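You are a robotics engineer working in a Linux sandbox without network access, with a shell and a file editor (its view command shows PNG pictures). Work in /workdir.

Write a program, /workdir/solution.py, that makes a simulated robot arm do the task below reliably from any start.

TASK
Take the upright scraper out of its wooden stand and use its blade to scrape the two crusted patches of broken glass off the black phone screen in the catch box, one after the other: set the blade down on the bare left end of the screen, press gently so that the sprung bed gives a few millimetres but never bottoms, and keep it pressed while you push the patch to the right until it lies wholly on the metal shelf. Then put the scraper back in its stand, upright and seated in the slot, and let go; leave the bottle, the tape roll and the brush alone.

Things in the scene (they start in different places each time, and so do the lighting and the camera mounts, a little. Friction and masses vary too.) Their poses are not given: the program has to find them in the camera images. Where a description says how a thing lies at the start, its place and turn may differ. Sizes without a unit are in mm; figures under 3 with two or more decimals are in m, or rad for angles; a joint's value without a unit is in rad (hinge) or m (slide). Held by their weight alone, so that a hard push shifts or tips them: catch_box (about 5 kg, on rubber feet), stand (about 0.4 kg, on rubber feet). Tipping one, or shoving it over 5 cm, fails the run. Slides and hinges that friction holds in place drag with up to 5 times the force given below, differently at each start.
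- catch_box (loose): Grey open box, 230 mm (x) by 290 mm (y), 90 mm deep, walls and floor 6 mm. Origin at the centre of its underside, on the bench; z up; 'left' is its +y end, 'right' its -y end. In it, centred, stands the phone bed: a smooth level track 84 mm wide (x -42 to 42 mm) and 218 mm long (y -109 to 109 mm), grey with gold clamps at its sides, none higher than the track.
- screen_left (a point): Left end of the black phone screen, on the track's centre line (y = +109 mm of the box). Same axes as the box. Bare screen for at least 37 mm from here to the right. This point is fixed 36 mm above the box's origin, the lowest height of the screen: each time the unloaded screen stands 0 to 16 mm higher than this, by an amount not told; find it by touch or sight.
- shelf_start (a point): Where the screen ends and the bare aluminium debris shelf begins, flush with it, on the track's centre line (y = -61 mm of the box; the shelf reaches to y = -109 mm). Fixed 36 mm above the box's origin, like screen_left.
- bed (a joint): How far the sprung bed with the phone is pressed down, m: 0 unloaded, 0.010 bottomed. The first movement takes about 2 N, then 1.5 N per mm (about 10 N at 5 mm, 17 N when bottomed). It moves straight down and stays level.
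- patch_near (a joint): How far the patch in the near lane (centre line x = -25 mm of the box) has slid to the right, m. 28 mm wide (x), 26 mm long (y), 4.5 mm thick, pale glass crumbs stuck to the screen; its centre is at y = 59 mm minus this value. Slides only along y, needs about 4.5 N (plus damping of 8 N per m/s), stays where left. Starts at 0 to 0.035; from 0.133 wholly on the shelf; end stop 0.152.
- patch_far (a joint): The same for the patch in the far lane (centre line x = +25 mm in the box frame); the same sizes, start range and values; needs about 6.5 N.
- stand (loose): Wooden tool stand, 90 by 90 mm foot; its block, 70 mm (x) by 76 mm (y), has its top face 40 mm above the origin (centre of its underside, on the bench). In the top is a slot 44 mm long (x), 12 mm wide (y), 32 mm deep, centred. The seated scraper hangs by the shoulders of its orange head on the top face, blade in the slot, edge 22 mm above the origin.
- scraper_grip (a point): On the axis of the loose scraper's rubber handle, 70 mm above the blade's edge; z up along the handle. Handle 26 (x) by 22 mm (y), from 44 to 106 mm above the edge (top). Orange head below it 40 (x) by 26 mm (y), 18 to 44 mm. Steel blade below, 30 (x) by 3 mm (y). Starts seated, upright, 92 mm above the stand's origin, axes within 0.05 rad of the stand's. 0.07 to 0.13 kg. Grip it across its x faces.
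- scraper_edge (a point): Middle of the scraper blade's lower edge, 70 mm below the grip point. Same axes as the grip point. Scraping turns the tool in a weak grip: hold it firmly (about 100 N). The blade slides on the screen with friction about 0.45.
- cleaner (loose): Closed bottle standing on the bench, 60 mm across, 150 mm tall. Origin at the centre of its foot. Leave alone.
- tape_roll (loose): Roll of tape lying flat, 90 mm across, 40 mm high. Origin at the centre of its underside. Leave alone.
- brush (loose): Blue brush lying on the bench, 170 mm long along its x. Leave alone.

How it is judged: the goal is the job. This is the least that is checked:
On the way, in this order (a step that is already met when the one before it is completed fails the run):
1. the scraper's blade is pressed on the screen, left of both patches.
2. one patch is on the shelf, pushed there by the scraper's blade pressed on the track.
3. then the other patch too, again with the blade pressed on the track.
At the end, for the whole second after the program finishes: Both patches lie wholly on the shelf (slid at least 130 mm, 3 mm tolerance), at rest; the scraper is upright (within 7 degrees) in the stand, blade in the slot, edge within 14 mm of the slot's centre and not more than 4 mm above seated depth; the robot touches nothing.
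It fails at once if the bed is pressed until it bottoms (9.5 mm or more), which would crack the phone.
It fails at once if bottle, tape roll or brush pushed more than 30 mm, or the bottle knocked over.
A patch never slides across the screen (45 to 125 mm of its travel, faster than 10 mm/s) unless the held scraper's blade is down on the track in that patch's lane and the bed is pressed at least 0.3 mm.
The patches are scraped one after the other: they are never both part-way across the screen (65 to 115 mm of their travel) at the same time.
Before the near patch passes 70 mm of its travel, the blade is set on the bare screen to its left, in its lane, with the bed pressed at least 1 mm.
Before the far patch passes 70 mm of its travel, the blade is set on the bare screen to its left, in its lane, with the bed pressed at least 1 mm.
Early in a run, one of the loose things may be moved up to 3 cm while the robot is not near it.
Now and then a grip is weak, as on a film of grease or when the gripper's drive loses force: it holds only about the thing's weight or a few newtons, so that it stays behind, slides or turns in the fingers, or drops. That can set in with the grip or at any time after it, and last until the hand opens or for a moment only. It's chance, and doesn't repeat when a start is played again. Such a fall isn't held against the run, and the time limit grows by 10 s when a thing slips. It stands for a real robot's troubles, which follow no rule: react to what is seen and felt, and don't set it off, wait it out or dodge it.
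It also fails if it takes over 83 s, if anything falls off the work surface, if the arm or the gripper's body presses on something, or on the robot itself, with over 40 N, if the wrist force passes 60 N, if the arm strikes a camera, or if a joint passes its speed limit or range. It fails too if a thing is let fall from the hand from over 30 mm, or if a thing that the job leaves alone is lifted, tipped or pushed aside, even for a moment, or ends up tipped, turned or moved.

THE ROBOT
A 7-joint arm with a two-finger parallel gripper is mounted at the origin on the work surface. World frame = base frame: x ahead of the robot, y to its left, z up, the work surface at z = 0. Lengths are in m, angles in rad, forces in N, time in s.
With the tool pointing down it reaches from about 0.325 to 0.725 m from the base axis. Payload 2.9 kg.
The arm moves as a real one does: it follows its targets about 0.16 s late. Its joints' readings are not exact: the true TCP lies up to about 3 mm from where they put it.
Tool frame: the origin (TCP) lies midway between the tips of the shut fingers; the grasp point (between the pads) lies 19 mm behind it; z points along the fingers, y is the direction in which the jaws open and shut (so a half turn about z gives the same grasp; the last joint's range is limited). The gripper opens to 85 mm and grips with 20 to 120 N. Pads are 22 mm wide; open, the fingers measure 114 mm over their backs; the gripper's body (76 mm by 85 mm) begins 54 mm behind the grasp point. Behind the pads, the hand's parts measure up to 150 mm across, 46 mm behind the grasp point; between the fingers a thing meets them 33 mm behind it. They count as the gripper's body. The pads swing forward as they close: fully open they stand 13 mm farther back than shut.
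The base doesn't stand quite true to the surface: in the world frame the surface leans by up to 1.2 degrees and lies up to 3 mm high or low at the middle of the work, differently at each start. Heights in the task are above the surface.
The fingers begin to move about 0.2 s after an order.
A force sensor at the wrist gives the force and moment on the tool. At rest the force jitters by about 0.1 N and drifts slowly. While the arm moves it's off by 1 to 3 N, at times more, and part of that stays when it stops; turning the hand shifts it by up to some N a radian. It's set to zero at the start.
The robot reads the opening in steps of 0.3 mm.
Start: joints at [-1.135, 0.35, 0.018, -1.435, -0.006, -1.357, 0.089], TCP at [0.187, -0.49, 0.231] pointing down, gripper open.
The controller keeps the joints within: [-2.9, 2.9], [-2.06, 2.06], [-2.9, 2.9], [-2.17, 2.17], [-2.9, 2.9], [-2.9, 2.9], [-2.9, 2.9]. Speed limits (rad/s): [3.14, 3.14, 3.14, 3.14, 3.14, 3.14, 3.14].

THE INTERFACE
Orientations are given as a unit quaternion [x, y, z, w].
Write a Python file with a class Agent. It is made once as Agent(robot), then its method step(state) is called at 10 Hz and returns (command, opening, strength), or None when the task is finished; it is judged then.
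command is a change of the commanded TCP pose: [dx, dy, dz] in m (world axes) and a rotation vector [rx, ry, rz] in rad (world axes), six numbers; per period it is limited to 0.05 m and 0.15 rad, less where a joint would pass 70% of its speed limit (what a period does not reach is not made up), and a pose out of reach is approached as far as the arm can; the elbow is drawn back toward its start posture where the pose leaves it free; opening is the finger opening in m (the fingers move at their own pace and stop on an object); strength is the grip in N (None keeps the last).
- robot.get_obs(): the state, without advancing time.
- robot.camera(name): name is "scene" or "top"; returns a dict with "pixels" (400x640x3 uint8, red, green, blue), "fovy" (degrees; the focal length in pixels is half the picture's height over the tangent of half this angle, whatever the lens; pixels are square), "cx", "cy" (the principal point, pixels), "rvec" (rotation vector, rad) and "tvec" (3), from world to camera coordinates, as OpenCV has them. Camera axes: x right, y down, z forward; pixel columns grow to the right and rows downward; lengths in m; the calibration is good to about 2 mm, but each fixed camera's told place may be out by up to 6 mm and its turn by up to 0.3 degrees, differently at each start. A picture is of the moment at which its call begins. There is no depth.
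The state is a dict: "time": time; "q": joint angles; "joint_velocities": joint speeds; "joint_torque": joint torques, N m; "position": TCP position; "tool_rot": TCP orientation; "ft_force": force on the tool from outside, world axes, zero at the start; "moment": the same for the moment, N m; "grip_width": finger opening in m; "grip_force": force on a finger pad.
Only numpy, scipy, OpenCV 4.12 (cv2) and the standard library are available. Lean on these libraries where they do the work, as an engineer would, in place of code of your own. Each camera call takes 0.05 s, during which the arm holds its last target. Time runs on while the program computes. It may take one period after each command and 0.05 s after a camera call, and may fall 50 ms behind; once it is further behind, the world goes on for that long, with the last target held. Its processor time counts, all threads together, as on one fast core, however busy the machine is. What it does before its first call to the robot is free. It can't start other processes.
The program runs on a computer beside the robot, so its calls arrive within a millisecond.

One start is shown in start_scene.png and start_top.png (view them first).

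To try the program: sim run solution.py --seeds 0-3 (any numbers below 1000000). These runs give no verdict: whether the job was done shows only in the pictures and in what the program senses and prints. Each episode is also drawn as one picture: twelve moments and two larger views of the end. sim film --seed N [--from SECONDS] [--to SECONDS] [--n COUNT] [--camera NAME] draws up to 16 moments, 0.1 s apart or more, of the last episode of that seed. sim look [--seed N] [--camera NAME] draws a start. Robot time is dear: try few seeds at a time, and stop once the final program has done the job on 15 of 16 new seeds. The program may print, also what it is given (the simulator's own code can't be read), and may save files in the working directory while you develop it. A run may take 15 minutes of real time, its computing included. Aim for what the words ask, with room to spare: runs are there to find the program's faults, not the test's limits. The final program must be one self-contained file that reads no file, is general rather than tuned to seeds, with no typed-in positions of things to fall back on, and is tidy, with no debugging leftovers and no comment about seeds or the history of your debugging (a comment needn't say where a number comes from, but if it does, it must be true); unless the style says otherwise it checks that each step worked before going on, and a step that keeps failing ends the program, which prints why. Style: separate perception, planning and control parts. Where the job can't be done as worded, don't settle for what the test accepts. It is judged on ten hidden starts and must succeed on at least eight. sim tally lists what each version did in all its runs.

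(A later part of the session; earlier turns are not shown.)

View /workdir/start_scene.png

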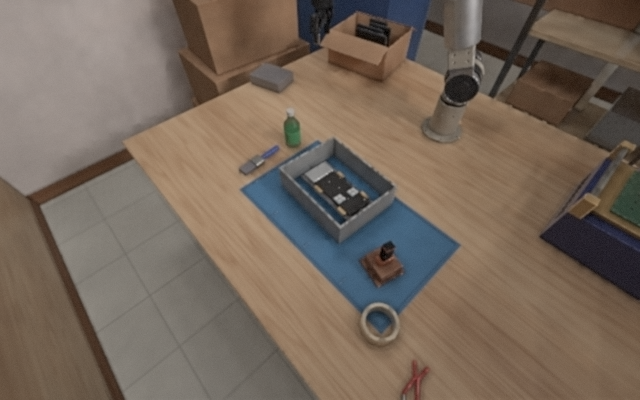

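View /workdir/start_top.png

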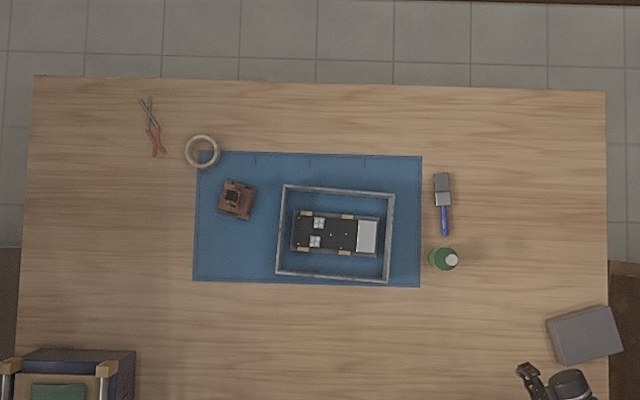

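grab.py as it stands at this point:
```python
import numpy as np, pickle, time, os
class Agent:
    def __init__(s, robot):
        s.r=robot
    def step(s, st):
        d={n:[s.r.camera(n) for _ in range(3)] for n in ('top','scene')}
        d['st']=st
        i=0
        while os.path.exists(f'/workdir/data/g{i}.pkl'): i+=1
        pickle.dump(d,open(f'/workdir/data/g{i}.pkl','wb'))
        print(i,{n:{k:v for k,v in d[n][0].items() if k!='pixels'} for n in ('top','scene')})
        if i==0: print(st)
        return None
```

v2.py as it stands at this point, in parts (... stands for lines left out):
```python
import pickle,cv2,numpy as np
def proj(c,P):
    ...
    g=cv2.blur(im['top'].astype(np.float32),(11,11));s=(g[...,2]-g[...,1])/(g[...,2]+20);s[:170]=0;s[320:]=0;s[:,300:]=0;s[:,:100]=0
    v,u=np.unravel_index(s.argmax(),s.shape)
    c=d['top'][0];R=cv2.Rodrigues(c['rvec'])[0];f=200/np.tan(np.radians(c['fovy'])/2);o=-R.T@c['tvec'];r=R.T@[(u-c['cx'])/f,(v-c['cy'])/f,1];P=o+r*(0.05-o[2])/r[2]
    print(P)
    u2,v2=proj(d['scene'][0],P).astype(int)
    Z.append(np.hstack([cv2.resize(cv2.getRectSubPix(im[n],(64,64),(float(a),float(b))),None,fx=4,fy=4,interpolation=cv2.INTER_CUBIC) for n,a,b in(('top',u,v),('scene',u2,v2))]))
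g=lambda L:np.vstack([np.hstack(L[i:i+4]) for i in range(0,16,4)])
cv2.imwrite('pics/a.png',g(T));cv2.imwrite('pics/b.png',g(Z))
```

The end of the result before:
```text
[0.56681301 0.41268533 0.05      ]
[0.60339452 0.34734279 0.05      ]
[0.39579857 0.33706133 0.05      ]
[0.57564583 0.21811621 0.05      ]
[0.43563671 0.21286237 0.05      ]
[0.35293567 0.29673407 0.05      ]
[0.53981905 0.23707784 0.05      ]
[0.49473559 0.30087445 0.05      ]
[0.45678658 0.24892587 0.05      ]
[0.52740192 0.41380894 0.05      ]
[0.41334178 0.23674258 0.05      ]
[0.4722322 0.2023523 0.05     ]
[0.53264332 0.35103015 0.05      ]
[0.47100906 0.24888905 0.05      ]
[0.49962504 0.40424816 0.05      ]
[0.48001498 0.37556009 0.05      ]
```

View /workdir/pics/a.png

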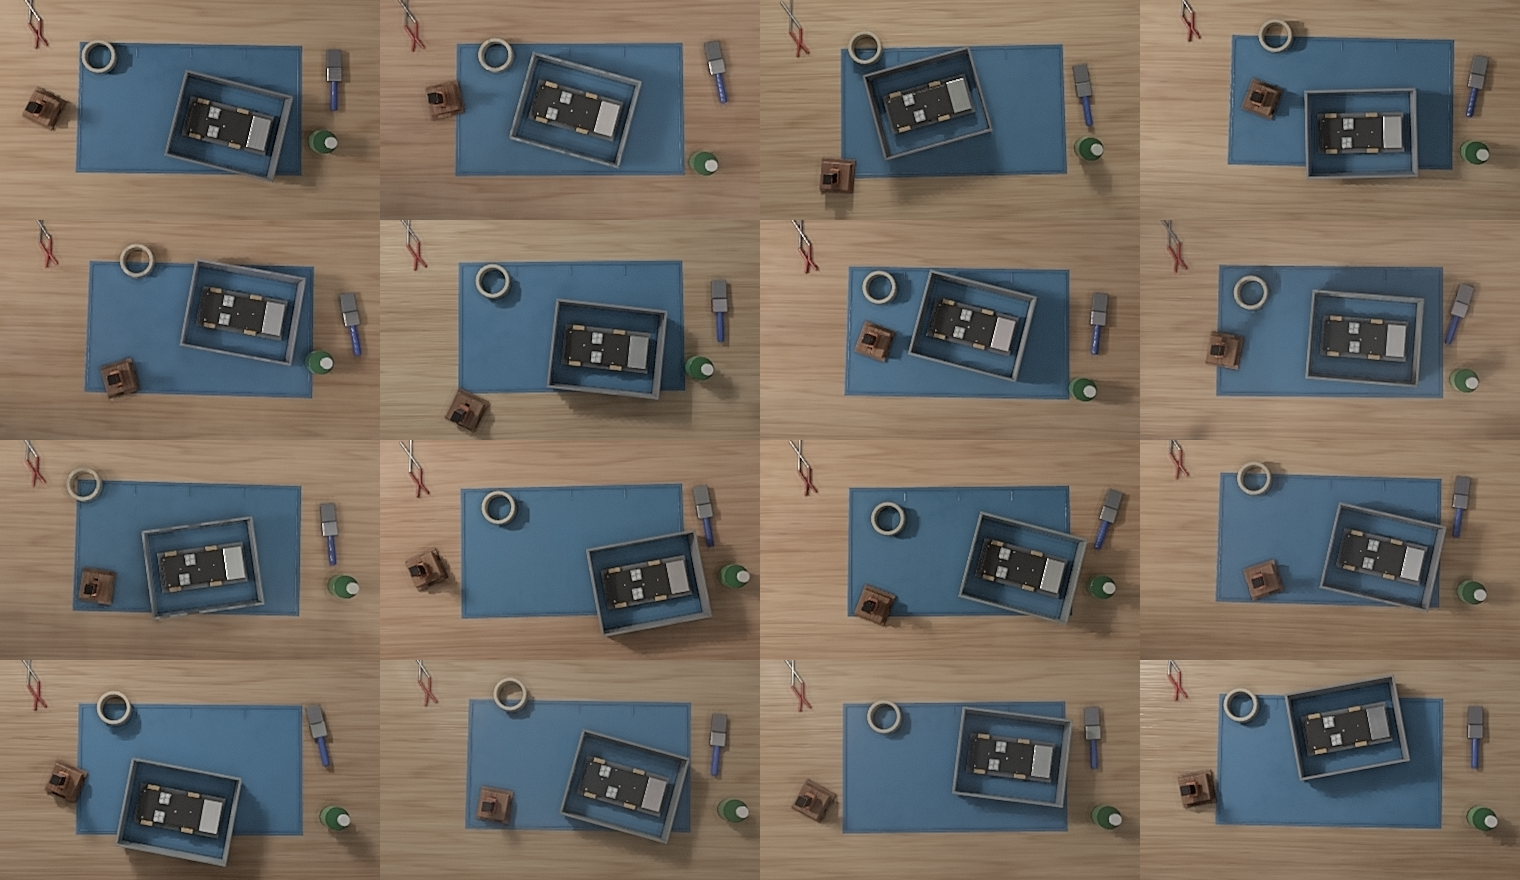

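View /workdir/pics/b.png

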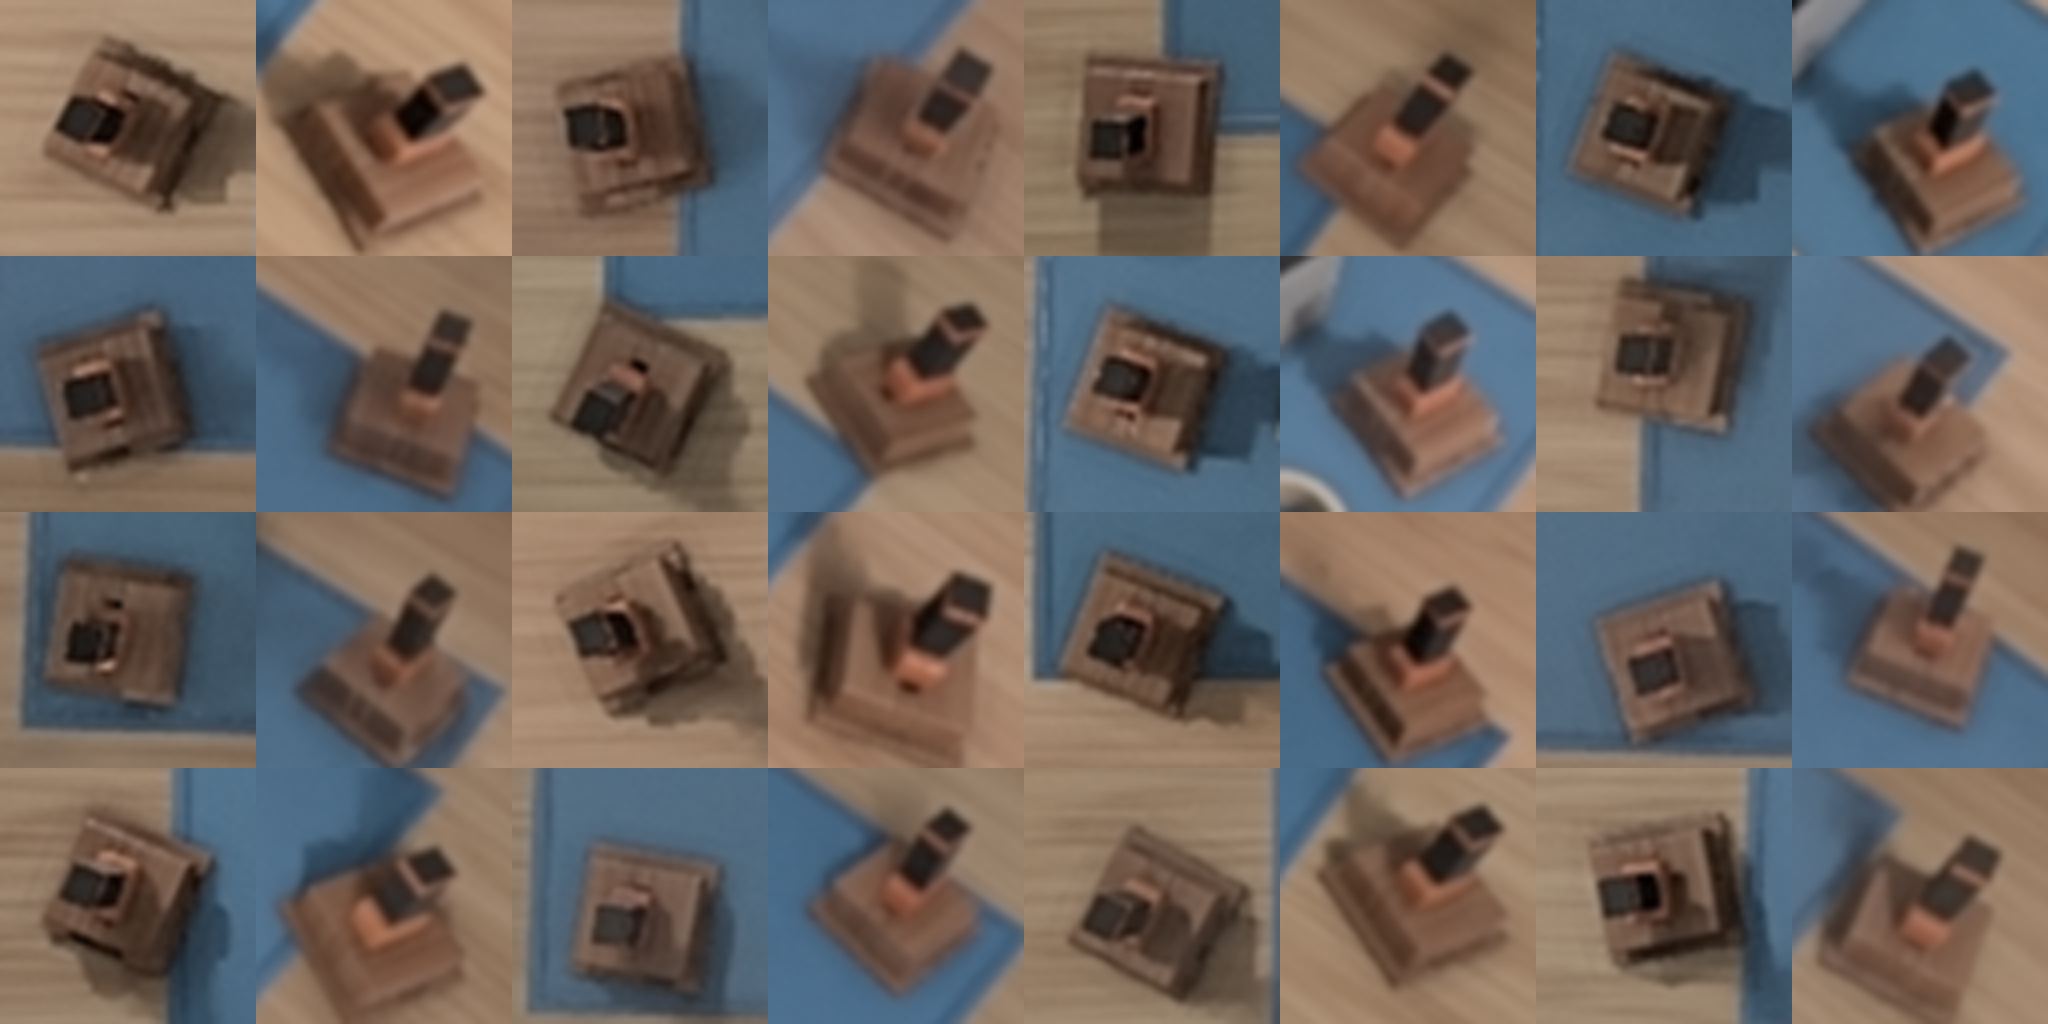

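```bash
cd /workdir; cat > per.py <<'E'
import cv2
import numpy as np
from scipy.optimize import minimize
from scipy.spatial.transform import Rotation as Rot
MM=1e-3
def cuboid(sx,sy,z0,z1,x=0,y=0):
    return np.array([[x-sx/2,y-sy/2,z0],[x+sx/2,y+sy/2,z1]])*MM
STAND=[cuboid(90,90,0,10),cuboid(70,76,10,40)]
SCRAPER=[cuboid(26,22,44,106),cuboid(40,26,18,44),cuboid(30,3,0,18)]
WALLS=[cuboid(6,290,0,90,x=s*112) for s in(-1,1)]+[cuboid(230,6,0,90,y=s*142) for s in(-1,1)]
def rot_z(a):
    c,s=np.cos(a),np.sin(a);return np.array([[c,-s,0],[s,c,0],[0,0,1.]])
class View:
    def __init__(s,shots):
        c=shots[0]
        s.rgb=np.mean([x['pixels'] for x in shots],0,dtype=np.float32)
        s.f=s.rgb.shape[0]/2/np.tan(np.radians(c['fovy'])/2);s.c=np.array([c['cx'],c['cy']])
        s.R=cv2.Rodrigues(np.asarray(c['rvec'],float))[0];s.eye=-s.R.T@np.ravel(c['tvec'])
        L=cv2.GaussianBlur(np.log(s.rgb+25),(0,0),0.6)
        s.gx=cv2.Sobel(L,-1,1,0,ksize=3)/8;s.gy=cv2.Sobel(L,-1,0,1,ksize=3)/8
    def project(s,P):
        p=(np.asarray(P)-s.eye)@s.R.T;return p[...,:2]/p[...,2:]*s.f+s.c
    def at_height(s,uv,z):
        r=s.R.T@np.append((uv-s.c)/s.f,1);return s.eye+r*(z-s.eye[2])/r[2]
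    def sample(s,img,P,interp=cv2.INTER_LINEAR):
        return cv2.remap(img,s.project(P).astype(np.float32),None,interp)
    def plan(s,origin,yaw,xs,ys,img=None):
        X,Y=np.meshgrid(xs,ys,indexing='ij')
        return s.sample(s.rgb if img is None else img,np.dstack([X,Y,0*X])@rot_z(yaw).T+origin)
def edge_points(cubs,step=0.004):
    P=[];D=[]
    for lo,hi in cubs:
        for a in range(3):
            n=int((hi[a]-lo[a])/step)
            if n<2: continue
            b,c=(a+1)%3,(a+2)%3
            for u in(lo,hi):
                for v in(lo,hi):
                    p=np.empty((n,3));p[:,a]=lo[a]+(np.arange(n)+.5)/n*(hi[a]-lo[a]);p[:,b]=u[b];p[:,c]=v[c]
                    P.append(p);D.append(np.tile(np.eye(3)[a],(n,1)))
    return np.vstack(P),np.vstack(D)
def hidden(P,eye,cubs):
    d=eye-P;out=np.zeros(len(P),bool)
    for lo,hi in cubs:
        t0=(lo+2e-4-P)/d;t1=(hi-2e-4-P)/d
        a=np.minimum(t0,t1).max(1);b=np.maximum(t0,t1).min(1)
        out|=(a<b)&(b>0)
    return out
def visible_edges(view,cubs,R,t,others=(),step=0.004):
    P,D=edge_points(cubs,step)
    k=~hidden(P,R.T@(view.eye-t),list(cubs)+list(others));return P[k],D[k]
def edge_score(view,P,D):
    """P,D: (k,n,3)"""
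    uv=view.project(P);T=view.project(P+D*1e-3)-uv;T/=np.linalg.norm(T,axis=-1,keepdims=True)
    uv=uv.astype(np.float32)
    gx=cv2.remap(view.gx,uv,None,cv2.INTER_CUBIC);gy=cv2.remap(view.gy,uv,None,cv2.INTER_CUBIC)
    across=np.linalg.norm(gx*T[...,1:]-gy*T[...,:1],axis=-1);along=np.linalg.norm(gx*T[...,:1]+gy*T[...,1:],axis=-1)
    return (np.sqrt(across+.02)-np.sqrt(along+.02)).mean(-1)
def fit_planar(view,P,D,z,x0,span,rounds=4):
    x=np.array(x0,float);span=np.array(span,float)
    g=np.stack(np.meshgrid(*[np.linspace(-1,1,5) if s else [0.] for s in span],indexing='ij'),-1).reshape(-1,3)
    for _ in range(rounds):
        c=x+g*span;R=Rot.from_euler('z',c[:,2]).as_matrix().transpose(0,2,1)
        t=np.c_[c[:,:2],np.full(len(c),z)][:,None]
        sc=edge_score(view,P@R+t,D@R);x=c[sc.argmax()];span=span*0.45
    return x,sc.max()
XS=np.arange(0.22,0.85,0.004);YS=np.arange(-0.45,0.60,0.004)
def match(feat,templ,yaws):
    best=(-9,)
    for a in yaws:
        T=templ(a);r=cv2.matchTemplate(feat,T,cv2.TM_CCOEFF_NORMED);_,m,_,(j,i)=cv2.minMaxLoc(r)
        if m>best[0]:best=(m,XS[i+T.shape[0]//2],YS[j+T.shape[1]//2],a)
    return best
def local(a,nx,ny):
    X,Y=np.meshgrid(np.arange(-nx,nx+1)*4.,np.arange(-ny,ny+1)*4.,indexing='ij')
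    return X*np.cos(a)+Y*np.sin(a),-X*np.sin(a)+Y*np.cos(a)
def coarse_box(top):
    im=top.plan([0,0,0.044],0,XS,YS);L=np.log(im+20)
    feat=np.dstack([L[...,1],3*np.clip(L[...,2]-L[...,0],0,.3)])
    def templ(a):
        x,y=local(a,22,30);T=np.zeros(x.shape+(2,),np.float32);T[...,1]=.9
        bed=(abs(x)<48)&(abs(y)<112);T[bed]=(-.3,0);T[(abs(x)<42)&(y<-61)&(y>-109)]=(.8,0)
        return T
    return match(feat,templ,np.arange(-.8,.81,.1))
def coarse_stand(top):
    im=top.plan([0,0,0.03],0,XS,YS);L=np.log(im+10)
    red=np.clip(L[...,0]-L[...,1]-.6*np.clip(L[...,1]-L[...,2],0,9),0,.3)
    feat=red
    def templ(a):
        x,y=local(a,18,18);return((abs(x)<45)&(abs(y)<45)).astype(np.float32)
    return match(feat,templ,np.arange(-.75,.76,.15)),feat
E
cat > t1.py <<'E'
from per import *
import pickle,time
Z=[];B=[];F=[]
def draw(v,P,ctr,n=64,k=4):
    u=np.round(v.project(ctr))
    im=cv2.resize(cv2.getRectSubPix(v.rgb,(n+1,n+1),tuple(u)).astype(np.uint8)[...,::-1],None,fx=k,fy=k,interpolation=cv2.INTER_CUBIC)
    for p in (v.project(P)-u+n/2+.5)*k-.5: cv2.circle(im,tuple(np.round(p).astype(int)),0,(0,255,0),-1)
    return im
if __name__=='__main__':
  for i in range(16):
    d=pickle.load(open(f'data/g{i}.pkl','rb'));V=[View(d[n]) for n in('top','scene')]
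    t0=time.process_time();b=coarse_box(V[0]);s,feat=coarse_stand(V[0]);F.append(feat);t1=time.process_time()
    row=[];o=''
    for v in V:
        x=np.array(b[1:])
        for sp in(.010,.003):
            P,D=visible_edges(v,WALLS,rot_z(x[2]),np.r_[x[:2],0],step=.012);k=P[:,2]>.02
            x,sc=fit_planar(v,P[k],D[k],0,x,[sp,sp,sp*5])
        o+=f' box {x.round(4)} {sc:.2f}'
        if v is V[0]: xb=x;B.append(v.plan(np.r_[x[:2],.044],x[2],np.arange(.13,-.13,-.001),np.arange(.16,-.16,-.001)))
    x=np.array(s[1:]);o+='\n   '
    for v in V:
        for sp in(.008,.003):
            P,D=visible_edges(v,STAND,rot_z(x[2]),np.r_[x[:2],0],[c+[0,0,.022] for c in SCRAPER])
            x,sc=fit_planar(v,P,D,0,x,[sp,sp,sp*20])
        y=x
        for sp in(.008,.003):
            P2,D2=visible_edges(v,SCRAPER[:2],rot_z(x[2]),np.r_[y[:2],.022],step=.003)
            y,sc2=fit_planar(v,P2,D2,.022,y,[sp,sp,0])
        o+=f' st {x.round(4)} {sc:.2f} off {((rot_z(x[2]).T@(y-x))[:2]*1e3).round(1)} {sc2:.2f}'
        row.append(draw(v,np.vstack([P@rot_z(x[2]).T+np.r_[x[:2],0],P2@rot_z(x[2]).T+np.r_[y[:2],.022]]),np.r_[x[:2],.05]))
    Z.append(np.hstack(row));print(i,np.round(b,3),np.round(s,3),round(t1-t0,2),round(time.process_time()-t1,2),'\n   ',o)
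  g=lambda L:np.vstack([np.hstack(L[i:i+4]) for i in range(0,16,4)])
  cv2.imwrite('pics/b.png',g(Z));cv2.imwrite('pics/a.png',cv2.resize(np.mean(B,0)[...,::-1]*1.3,None,fx=4,fy=4));cv2.imwrite('pics/c.png',g(F)*800)
E
python3 t1.py
```

View /workdir/pics/a.png

View /workdir/pics/b.png

View /workdir/pics/c.png

```text
0 [ 0.749  0.528 -0.082 -0.2  ] [ 1.     0.672 -0.098 -0.75 ] 0.18 0.56 
     box [ 0.5305 -0.0822 -0.2299] 0.33 box [ 0.5273 -0.0805 -0.2112] 0.24
    st [ 0.6897 -0.0898 -0.3664] 0.06 off [10.5 10.1] 0.01 st [ 0.7048 -0.1005  0.0084] 0.08 off [0.8 0.4] 0.01
1 [ 0.776  0.572  0.006 -0.3  ] [ 1.     0.476 -0.186 -0.75 ] 0.16 0.56 
     box [ 0.5699  0.0053 -0.2742] 0.34 box [ 0.5565 -0.0054 -0.2773] 0.20
    st [ 0.4731 -0.1722 -0.3664] 0.08 off [2.5 3.6] 0.01 st [ 0.4869 -0.1779 -0.2519] 0.03 off [3.8 5.6] 0.00
2 [0.741 0.58  0.094 0.3  ] [ 1.     0.464 -0.078 -0.75 ] 0.16 0.54 
     box [0.5853 0.0951 0.2493] 0.38 box [0.5903 0.0856 0.2563] 0.26
    st [ 0.4662 -0.0688 -1.1336] 0.04 off [-8.9  3.3] 0.01 st [ 0.4842 -0.0603 -0.8574] 0.08 off [13.9 13.3] 0.03
3 [ 0.766  0.484 -0.042  0.1  ] [ 1.     0.636 -0.19  -0.75 ] 0.17 0.57 
     box [ 0.4861 -0.0401  0.0457] 0.37 box [ 0.4942 -0.0353  0.0459] 0.26
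    st [ 0.6506 -0.1901 -0.3719] 0.02 off [-0.  -3.2] 0.01 st [ 0.6616 -0.1966 -0.1259] 0.03 off [0.3 1.5] 0.00
4 [ 0.795  0.616 -0.094 -0.2  ] [ 1.     0.468 -0.002 -0.75 ] 0.17 0.56 
     box [ 0.6116 -0.1017 -0.1523] 0.31 box [ 0.6076 -0.0966 -0.1511] 0.19
    st [ 0.4765 -0.006  -0.3664] 0.06 off [16.1  4.2] 0.06 st [ 0.4957 -0.0232 -0.2383] 0.09 off [17.5  2.2] 0.01
5 [ 0.752  0.504 -0.07  -0.1  ] [ 1.     0.552 -0.21   0.45 ] 0.17 0.55 
     box [ 0.5065 -0.0724 -0.1245] 0.35 box [ 0.5054 -0.0798 -0.1107] 0.19
    st [ 0.5606 -0.2131  0.4034] 0.02 off [ 5.5 -9.5] -0.02 st [ 0.5638 -0.2071  0.787 ] 0.01 off [6.9 0.6] 0.01
6 [ 0.759  0.58  -0.022 -0.2  ] [ 1.     0.464  0.09  -0.75 ] 0.17 0.59 
     box [ 0.5814 -0.0208 -0.2386] 0.42 box [ 0.5809 -0.0267 -0.2319] 0.27
    st [ 0.4555  0.1024 -0.384 ] 0.08 off [13.8  5.7] 0.03 st [ 0.4576  0.0841 -0.4576] 0.02 off [ 5.3 -9.8] -0.01
7 [ 0.787  0.552 -0.078 -0.1  ] [ 1.     0.668 -0.21   0.   ] 0.16 0.56 
     box [ 0.5506 -0.0762 -0.0657] 0.33 box [ 0.5548 -0.078  -0.0649] 0.22
    st [ 0.6857 -0.2037 -0.3528] 0.02 off [-4.1 -4.3] 0.03 st [ 0.6781 -0.1951 -0.0664] 0.02 off [-13.6  14.5] 0.03
8 [ 0.812  0.516 -0.022  0.2  ] [ 1.     0.512 -0.19  -0.75 ] 0.17 0.55 
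     box [ 0.5186 -0.0222  0.1591] 0.32 box [ 0.5249 -0.0199  0.1534] 0.17
    st [ 0.5143 -0.2064 -1.0017] 0.02 off [  5.6 -11.5] 0.00 st [ 0.5213 -0.1988 -1.3853] 0.09 off [11.5  8.2] 0.00
9 [ 0.742  0.484 -0.174  0.2  ] [ 1.     0.648 -0.162 -0.75 ] 0.16 0.57 
     box [ 0.485  -0.174   0.1528] 0.29 box [ 0.4748 -0.1774  0.1573] 0.20
    st [ 0.6459 -0.1696 -0.4464] 0.02 off [-6.8  5.7] 0.01 st [ 0.6475 -0.1777 -0.0628] 0.01 off [  0.9 -18.7] 0.00
10 [ 0.753  0.516 -0.15  -0.3  ] [ 1.     0.544  0.158 -0.75 ] 0.16 0.57 
     box [ 0.5139 -0.1488 -0.2627] 0.34 box [ 0.5189 -0.153  -0.2707] 0.25
    st [ 0.554   0.1762 -0.3964] 0.03 off [7.  3.2] 0.01 st [ 0.5517  0.1883 -0.0128] 0.03 off [-4.6 -5.6] 0.00
11 [ 0.785  0.528 -0.122 -0.2  ] [1.    0.592 0.246 0.75 ] 0.17 0.58 
     box [ 0.528  -0.1239 -0.1985] 0.35 box [ 0.5296 -0.1263 -0.1888] 0.22
    st [0.6027 0.2581 0.9392] 0.00 off [0.7 4. ] 0.01 st [0.62   0.2696 0.9723] 0.01 off [10.8 -2.4] 0.00
12 [ 0.773  0.46   0.054 -0.2  ] [ 1.     0.528 -0.102 -0.75 ] 0.17 0.57 
     box [ 0.4579  0.053  -0.1833] 0.34 box [ 0.4561  0.0477 -0.1812] 0.24
    st [ 0.5321 -0.1021 -0.9027] -0.00 off [ 1.6 12.1] 0.02 st [ 0.5203 -0.09   -0.8345] 0.02 off [15.9 11.5] 0.01
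13 [ 0.744  0.508 -0.098 -0.2  ] [ 1.     0.644  0.218 -0.75 ] 0.16 0.54 
     box [ 0.5135 -0.0989 -0.2551] 0.34 box [ 0.5158 -0.0982 -0.2555] 0.16
    st [ 0.6568  0.2043 -0.4214] 0.01 off [12.2 16.7] 0.02 st [ 0.6576  0.2136 -0.2512] 0.04 off [6.8 4.8] 0.00
14 [ 0.782  0.596 -0.13  -0.1  ] [ 0.951  0.58   0.214 -0.75 ] 0.17 0.57 
     box [ 0.5996 -0.1307 -0.1297] 0.35 box [ 0.5909 -0.1362 -0.1307] 0.20
    st [ 0.5882  0.2179 -0.6565] 0.00 off [ 4.6 12.6] 0.00 st [ 0.6023  0.225  -0.3729] 0.03 off [ 1.1 -3.8] 0.00
15 [ 0.72   0.656 -0.018  0.2  ] [ 0.951  0.488  0.09  -0.6  ] 0.17 0.59 
     box [ 0.6543 -0.019   0.203 ] 0.37 box [ 0.6536 -0.0234  0.2   ] 0.20
    st [ 0.4854  0.0964 -0.2368] 0.01 off [3.5 5.4] 0.02 st [ 0.4852  0.1156 -0.588 ] -0.01 off [15.2 11.8] 0.01
[ WARN:0@15.476] global loadsave.cpp:1063 imwrite_ Unsupported depth image for selected encoder is fallbacked to CV_8U.
```

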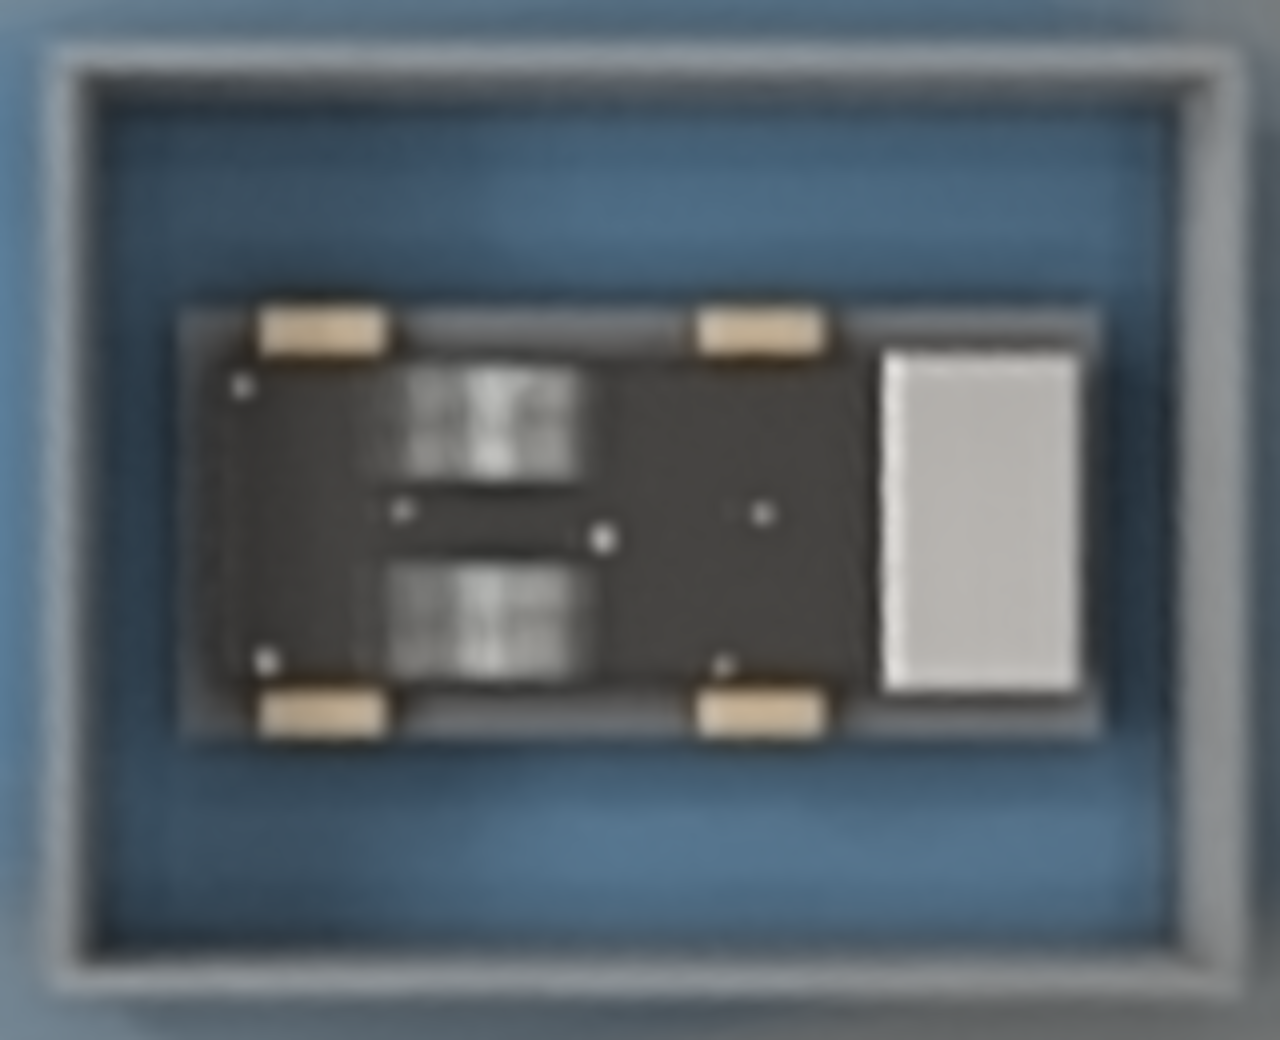

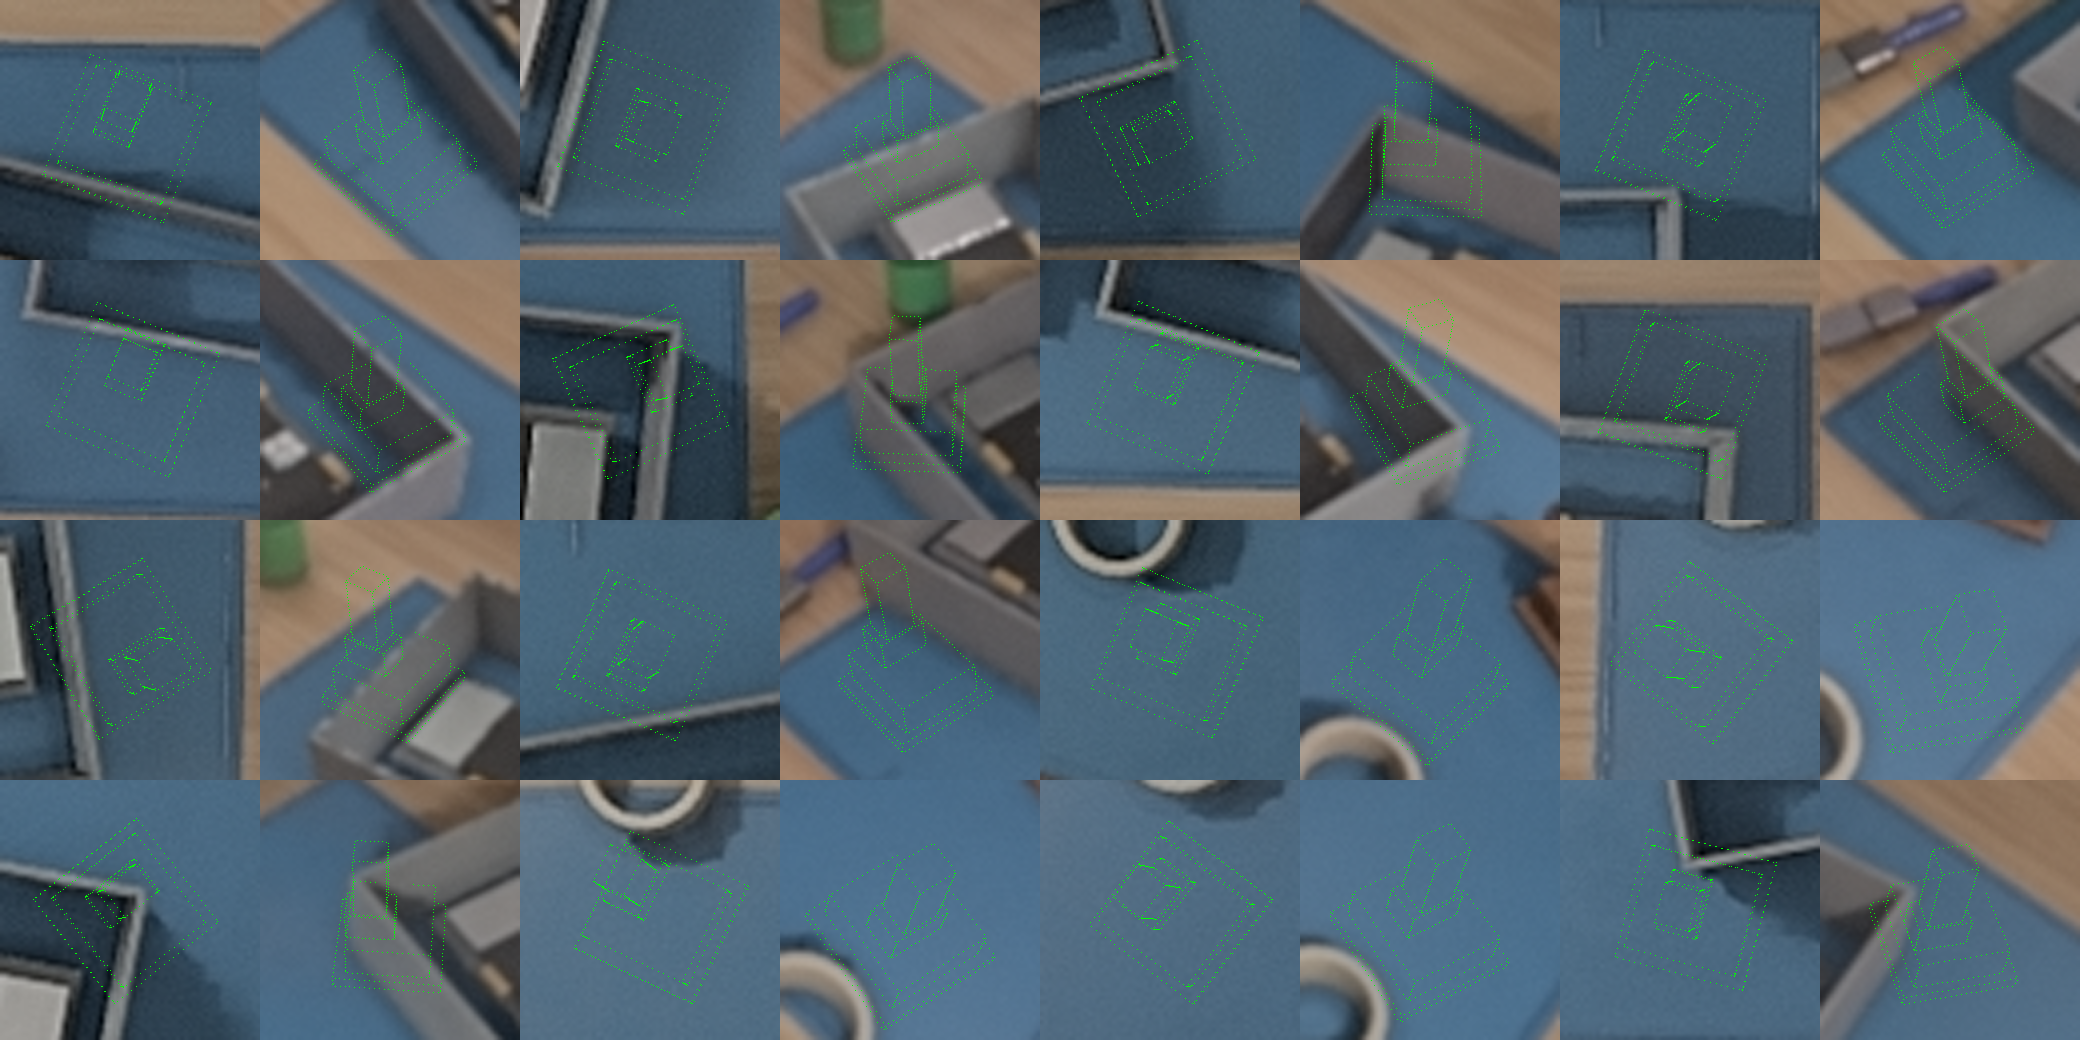

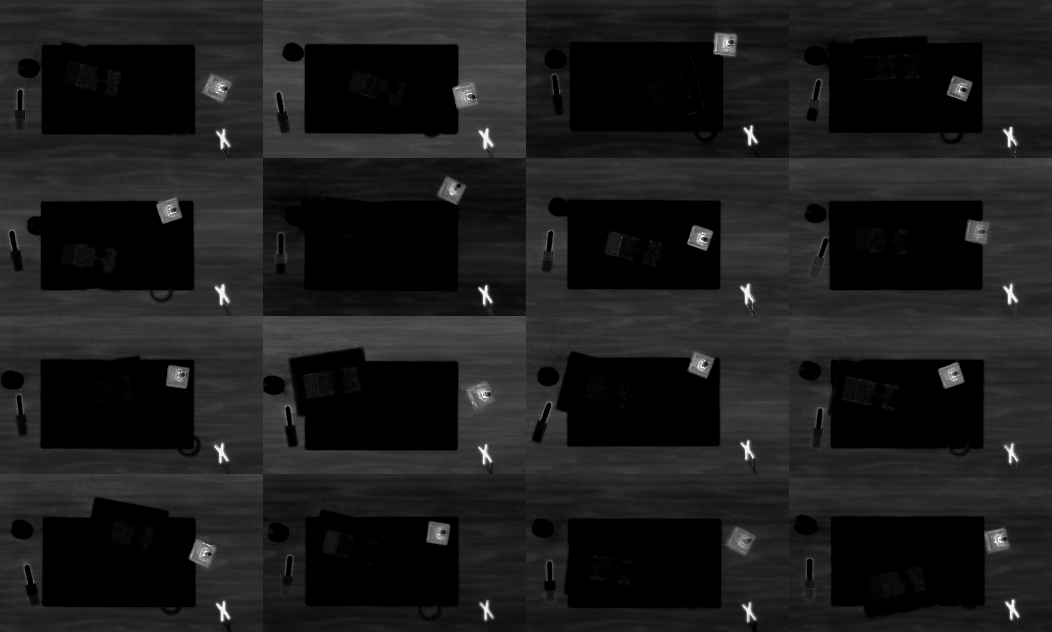

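```bash
cd /workdir; python3 - <<'E'
s=open('per.py').read()
s=s.replace("def match(feat,templ,yaws):","def match(feat,templ,yaws,method=cv2.TM_CCOEFF_NORMED):").replace("T,cv2.TM_CCOEFF_NORMED)","T,method)")
s=s.replace("    feat=red\n","    feat=np.clip(red-np.percentile(red,85),0,.08)\n").replace("np.arange(-.75,.76,.15))","np.arange(-.75,.76,.15),cv2.TM_CCOEFF)")
open('per.py','w').write(s)
E
python3 t1.py | grep -v box
```

View /workdir/pics/b.png

```text
0 [ 0.749  0.528 -0.082 -0.2  ] [20.496  0.568  0.414 -0.45 ] 0.15 0.54 
    st [ 0.5705  0.421  -0.4461] 0.23 off [-0.5  1.9] 0.24 st [ 0.5607  0.4225 -0.4321] 0.18 off [-2.5 -0.9] 0.22
1 [ 0.776  0.572  0.006 -0.3  ] [18.217  0.6    0.358  0.3  ] 0.15 0.55 
    st [0.6014 0.3606 0.2289] 0.16 off [-1.7 -0.2] 0.22 st [0.6009 0.3571 0.2351] 0.09 off [-15.9   4.1] 0.15
2 [0.741 0.58  0.094 0.3  ] [23.004  0.396  0.346  0.   ] 0.16 0.54 
    st [ 0.3938  0.3486 -0.1008] 0.24 off [ 2.4 -2.3] 0.21 st [ 0.3999  0.3379 -0.0962] 0.14 off [ 0.5 -0.9] 0.21
3 [ 0.766  0.484 -0.042  0.1  ] [18.796  0.572  0.23  -0.3  ] 0.16 0.56 
    st [ 0.5733  0.2345 -0.3213] 0.18 off [ 1.8 -5.5] 0.24 st [ 0.5754  0.2389 -0.3409] 0.17 off [-0.5 -2.5] 0.21
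4 [ 0.795  0.616 -0.094 -0.2  ] [19.578  0.428  0.226  0.3  ] 0.17 0.56 
    st [0.4286 0.2284 0.3259] 0.20 off [1.5 0.4] 0.26 st [0.4241 0.2329 0.3259] 0.14 off [-3.9 -0.6] 0.17
5 [ 0.752  0.504 -0.07  -0.1  ] [22.207  0.348  0.302 -0.45 ] 0.14 0.53 
    st [ 0.345   0.3082 -0.4461] 0.23 off [-2.3  1. ] 0.14 st [ 0.3434  0.3016 -0.4442] 0.17 off [-9.5 -2.1] 0.18
6 [ 0.759  0.58  -0.022 -0.2  ] [18.775  0.536  0.246 -0.3  ] 0.15 0.55 
    st [ 0.5372  0.2488 -0.3171] 0.20 off [4.9 1.2] 0.26 st [ 0.5358  0.2471 -0.3225] 0.15 off [ 0.8 -1. ] 0.17
7 [ 0.787  0.552 -0.078 -0.1  ] [16.29   0.512  0.302 -0.15 ] 0.15 0.52 
    st [ 0.5121  0.3037 -0.1589] 0.17 off [4.5 1. ] 0.19 st [ 0.5171  0.3085 -0.1516] 0.13 off [ 0.3 -3.2] 0.16
8 [ 0.812  0.516 -0.022  0.2  ] [16.364  0.46   0.258 -0.15 ] 0.16 0.52 
    st [ 0.4604  0.2628 -0.1256] 0.17 off [-1.6  1.6] 0.19 st [ 0.4684  0.2628 -0.1086] 0.14 off [-3.7  0.4] 0.18
9 [ 0.742  0.484 -0.174  0.2  ] [16.121  0.536  0.418  0.45 ] 0.12 0.56 
    st [0.5348 0.424  0.4261] 0.18 off [-3.1  2.3] 0.20 st [0.5295 0.4271 0.4063] 0.17 off [ 0.3 -3.5] 0.14
10 [ 0.753  0.516 -0.15  -0.3  ] [18.211  0.412  0.246 -0.3  ] 0.13 0.54 
    st [ 0.4142  0.2519 -0.3563] 0.16 off [1.7 1.7] 0.16 st [ 0.4232  0.2516 -0.3822] 0.19 off [ 2.1 -1.1] 0.20
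11 [ 0.785  0.528 -0.122 -0.2  ] [20.561  0.456  0.198  0.3  ] 0.16 0.52 
    st [0.4553 0.2004 0.3449] 0.15 off [-0.7 -1.1] 0.22 st [0.4547 0.2019 0.3476] 0.14 off [-1.5  0.9] 0.17
12 [ 0.773  0.46   0.054 -0.2  ] [21.095  0.536  0.358 -0.45 ] 0.16 0.55 
    st [ 0.5371  0.3605 -0.3898] 0.20 off [1.5 2.8] 0.23 st [ 0.5422  0.3563 -0.4014] 0.12 off [-3.6  1.2] 0.13
13 [ 0.744  0.508 -0.098 -0.2  ] [21.096  0.456  0.25  -0.15 ] 0.16 0.55 
    st [ 0.4551  0.2519 -0.1485] 0.15 off [-1.6  0.7] 0.15 st [ 0.4589  0.2506 -0.1451] 0.14 off [-6.  -1.7] 0.16
14 [ 0.782  0.596 -0.13  -0.1  ] [19.782  0.484  0.406 -0.45 ] 0.16 0.53 
    st [ 0.486   0.412  -0.4967] 0.19 off [2.6 3.3] 0.14 st [ 0.4777  0.4082 -0.4805] 0.16 off [1.4 0.8] 0.17
15 [ 0.72   0.656 -0.018  0.2  ] [21.119  0.484  0.378  0.15 ] 0.15 0.55 
    st [0.4832 0.3838 0.2105] 0.27 off [-0.9  1.8] 0.24 st [0.4913 0.3856 0.1955] 0.15 off [-6.5  0.3] 0.13
[ WARN:0@13.037] global loadsave.cpp:1063 imwrite_ Unsupported depth image for selected encoder is fallbacked to CV_8U.
```

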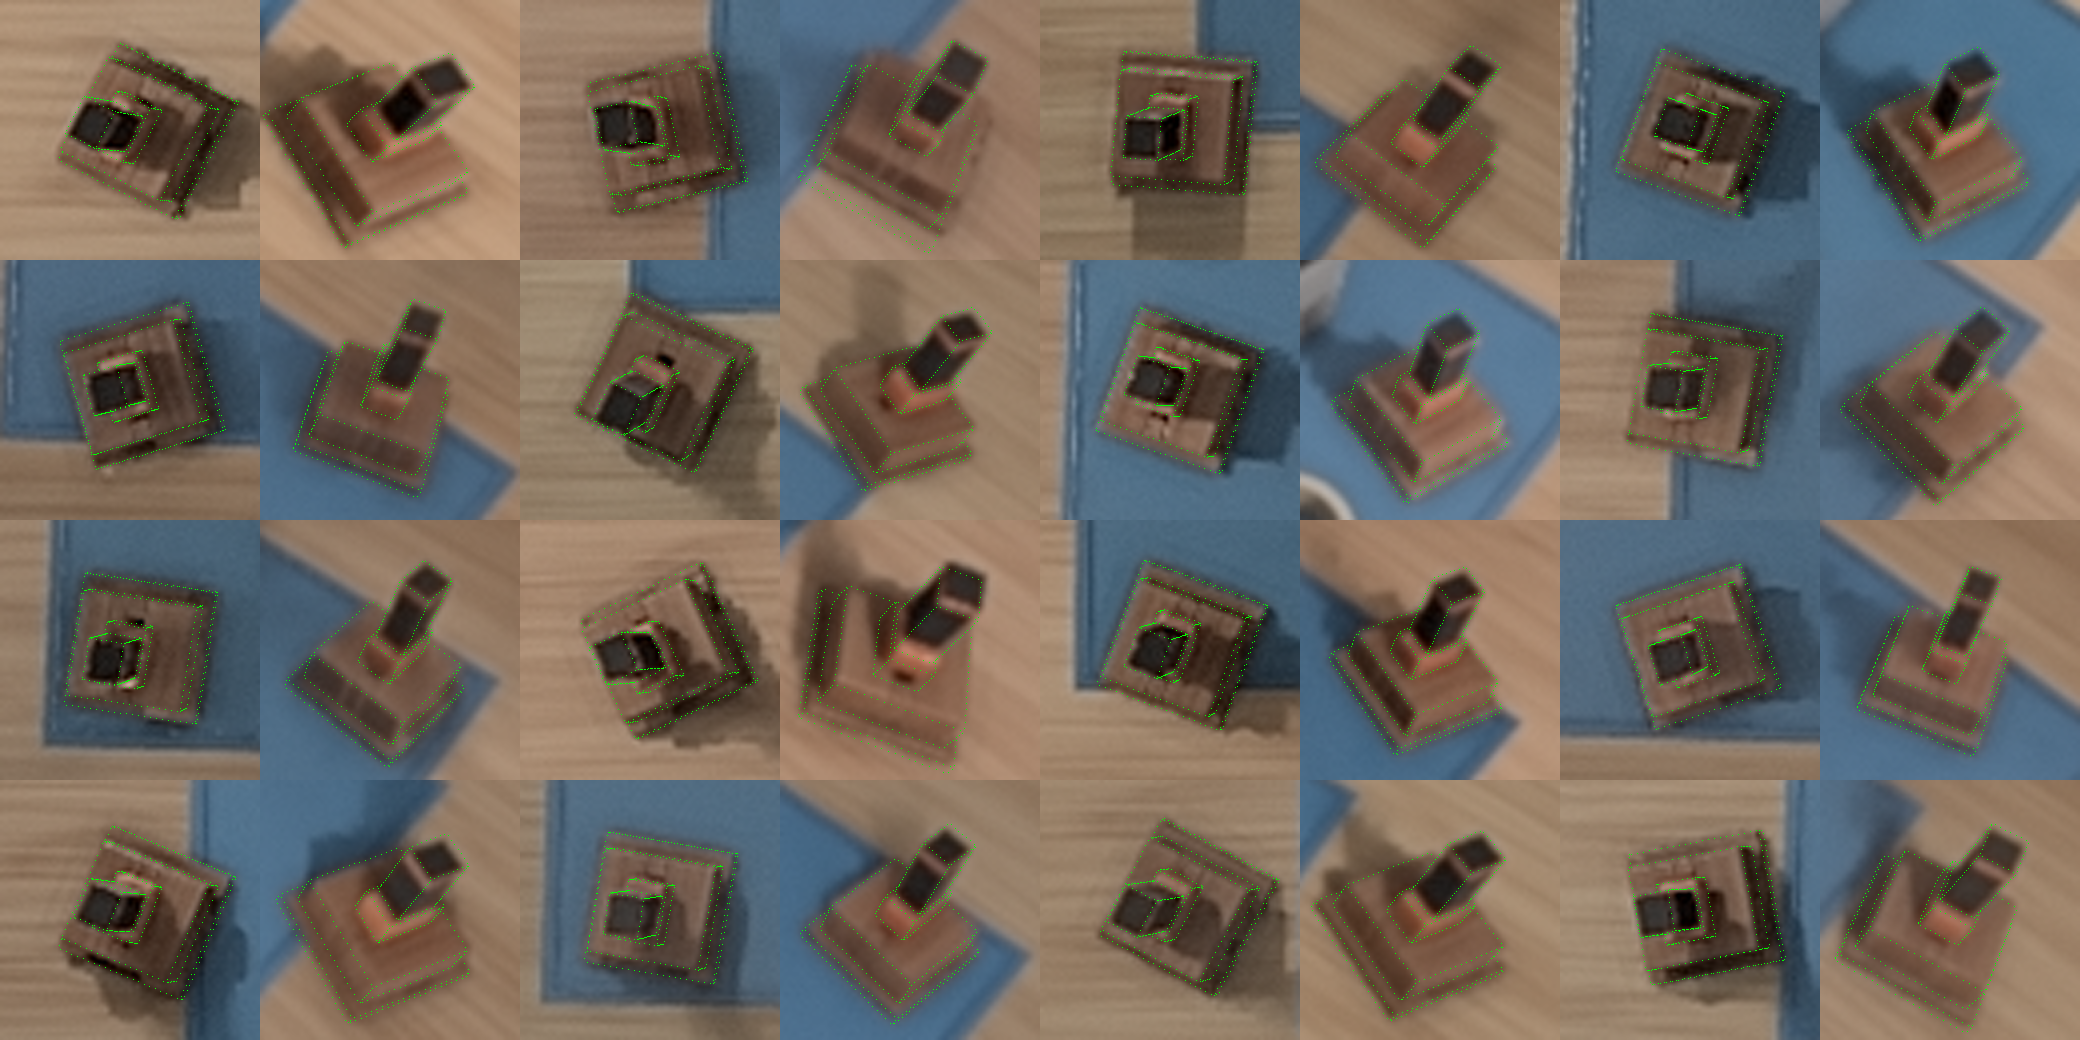

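```bash
cd /workdir; cat > ex.py <<'E'
import sys; sys.path.insert(0,'/workdir')
import pickle, os
E
cat per.py >> ex.py; cat >> ex.py <<'E'
DOWN=np.array([[0,1,0],[1,0,0],[0,0,-1.]])
class Agent:
    def __init__(s,r):
        s.r=r;s.g=s.run();s.log=[];s.pics=[];s.p=None;s.open=.085;s.F=40;s.tag=''
    def step(s,st):
        s.st=st
        if s.p is None:
            s.p=st['position'].copy();s.R=Rot.from_quat(st['tool_rot']);y=s.R.as_matrix()[:,1];s.yaw=np.arctan2(y[1],y[0])
        s.log.append(dict(st,cmd=s.p.copy(),tag=s.tag))
        try: p,yaw=next(s.g)
        except StopIteration:
            pickle.dump((s.log,s.pics),open(f'/workdir/data/ex_{s.name}.pkl','wb'));return None
        R=Rot.from_matrix(rot_z(yaw)@DOWN);c=np.r_[p-s.p,(R*s.R.inv()).as_rotvec()];s.p=p.copy();s.R=R;s.yaw=yaw
        return c,s.open,s.F
    def wait(s,n):
        for _ in range(n): yield s.p,s.yaw
    def move(s,p,yaw=None,v=.3):
        yaw=s.yaw if yaw is None else yaw;p0,y0=s.p.copy(),s.yaw
        n=int(max(3,15*np.linalg.norm(p-p0)/v,15*abs(yaw-y0)/1.3))+1
        for i in range(1,n+1):
            u=i/n;u=u*u*(3-2*u);yield p0+u*(p-p0),y0+u*(yaw-y0)
    def look(s,tag):
        d={n:[s.r.camera(n)] for n in('top','scene')};s.pics.append((tag,s.st,d));return [View(d[n]) for n in('top','scene')]
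    def touch(s,v,thr,dmax):
        yield from s.wait(4);f0=s.st['ft_force'].copy();s.f0=f0
        for i in range(int(dmax/v*10)):
            if s.st['ft_force'][2]-f0[2]>thr:break
            yield s.p-[0,0,v/10],s.yaw
    def run(s):
        V=s.look('start');b=coarse_box(V[0]);st,_=coarse_stand(V[0]);X=[];Y=[]
        for v in V:
            x=np.array(b[1:])
            for sp in(.010,.003):
                P,D=visible_edges(v,WALLS,rot_z(x[2]),np.r_[x[:2],0],step=.012);k=P[:,2]>.02
                x,sc=fit_planar(v,P[k],D[k],0,x,[sp,sp,sp*5])
            X.append(x);x=np.array(st[1:])
            for sp in(.008,.003):
                P,D=visible_edges(v,STAND+[c+[0,0,.022] for c in SCRAPER],rot_z(x[2]),np.r_[x[:2],0])
                x,sc=fit_planar(v,P,D,0,x,[sp,sp,sp*20])
            Y.append(x)
        B=np.mean(X,0);S=np.mean(Y,0);s.name='%d'%(B[0]*1000);print(B,S)
        s.open=0;s.tag='go'
        yield from s.move(np.r_[S[:2],.22],S[2],.45)
        yield from s.move(np.r_[S[:2],.17]);yield from s.wait(5);s.look('shut')
        yield from s.move(np.r_[S[:2],.142]);s.tag='touch'
        yield from s.touch(.008,2,.03);yield from s.wait(4);z=s.st['position'][2];s.look('touch');s.tag='up'
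        yield from s.move(np.r_[S[:2],z+.02]);s.open=.06;yield from s.wait(8);s.look('open');s.tag='down'
        zg=z-.106+.076-.019
        yield from s.move(np.r_[S[:2],zg],v=.06);yield from s.wait(4);s.look('around');s.tag='close'
        s.open=0;s.F=120;yield from s.wait(12);s.look('gripped');s.tag='lift'
        yield from s.move(np.r_[S[:2],zg+.09],v=.15);yield from s.wait(4);s.look('lifted')
        W=lambda x,y,z:np.r_[B[:2],0]+rot_z(B[2])@[x,y,z]
        for lane in(-.025,.025):
            s.tag='go'
            yield from s.move(W(lane,.09,.18),B[2]);yield from s.wait(4);s.look('over')
            yield from s.move(W(lane,.09,.057+.062),v=.15);s.tag='touch'
            yield from s.touch(.01,5,.04);yield from s.wait(5);s.look('pressed');s.tag='scrape'
            z=s.p[2]
            for y in np.arange(.09,-.072,-.003):
                f=s.st['ft_force']-s.f0;z+=np.clip((f[2]-8.5)*1e-4,-5e-4,5e-4)
                if np.hypot(*f[:2])>45:break
                yield W(lane,y,z),B[2]
            yield from s.wait(4);s.look('end');s.tag='up'
            yield from s.move(W(lane,y+.006,z));yield from s.move(W(lane,y+.006,.18))
        s.tag='go';yield from s.move(np.r_[S[:2],zg+.09],S[2]);yield from s.wait(4);s.look('back')
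        yield from s.move(np.r_[S[:2],zg+.025]);s.tag='seat';yield from s.touch(.012,4,.03);yield from s.wait(3);s.open=.06;yield from s.wait(8)
        yield from s.move(np.r_[S[:2],.22]);yield from s.wait(3);s.look('done')
E
sim run ex.py --seeds 0-1; ls data pics
```

```text
seed 0: ran (46.45 s, 0.15 s of it while the program computed)
  peaks (forces smoothed over 0.04 s; joint_speed as a share of its limit): {'wrist_N': 15.5, 'joint_speed': 0.24}
  printed:
    [ 5.63118750e-01 -3.14906250e-04 -2.76139063e-01] [0.59410128 0.35886459 0.20448   ]
seed 1: ran (48.64 s, 0.14 s of it while the program computed)
  peaks (forces smoothed over 0.04 s; joint_speed as a share of its limit): {'wrist_N': 17.08, 'joint_speed': 0.3}
  printed:
    [0.58781894 0.09037925 0.25218953] [ 0.39697316  0.34289353 -0.087965  ]
seed 0 drawn, picture: /workdir/pics/film_18_0.png
seed 1 drawn, picture: /workdir/pics/film_18_1.png
2 run
data:
ex_563.pkl
ex_587.pkl
g0.pkl
g1.pkl
g10.pkl
g11.pkl
g12.pkl
g13.pkl
g14.pkl
g15.pkl
g2.pkl
g3.pkl
g4.pkl
g5.pkl
g6.pkl
g7.pkl
g8.pkl
g9.pkl

pics:
a.png
b.png
c.png
film_18_0.png
film_18_1.png
scene.png
scenef.png
top.png
topf.png
```

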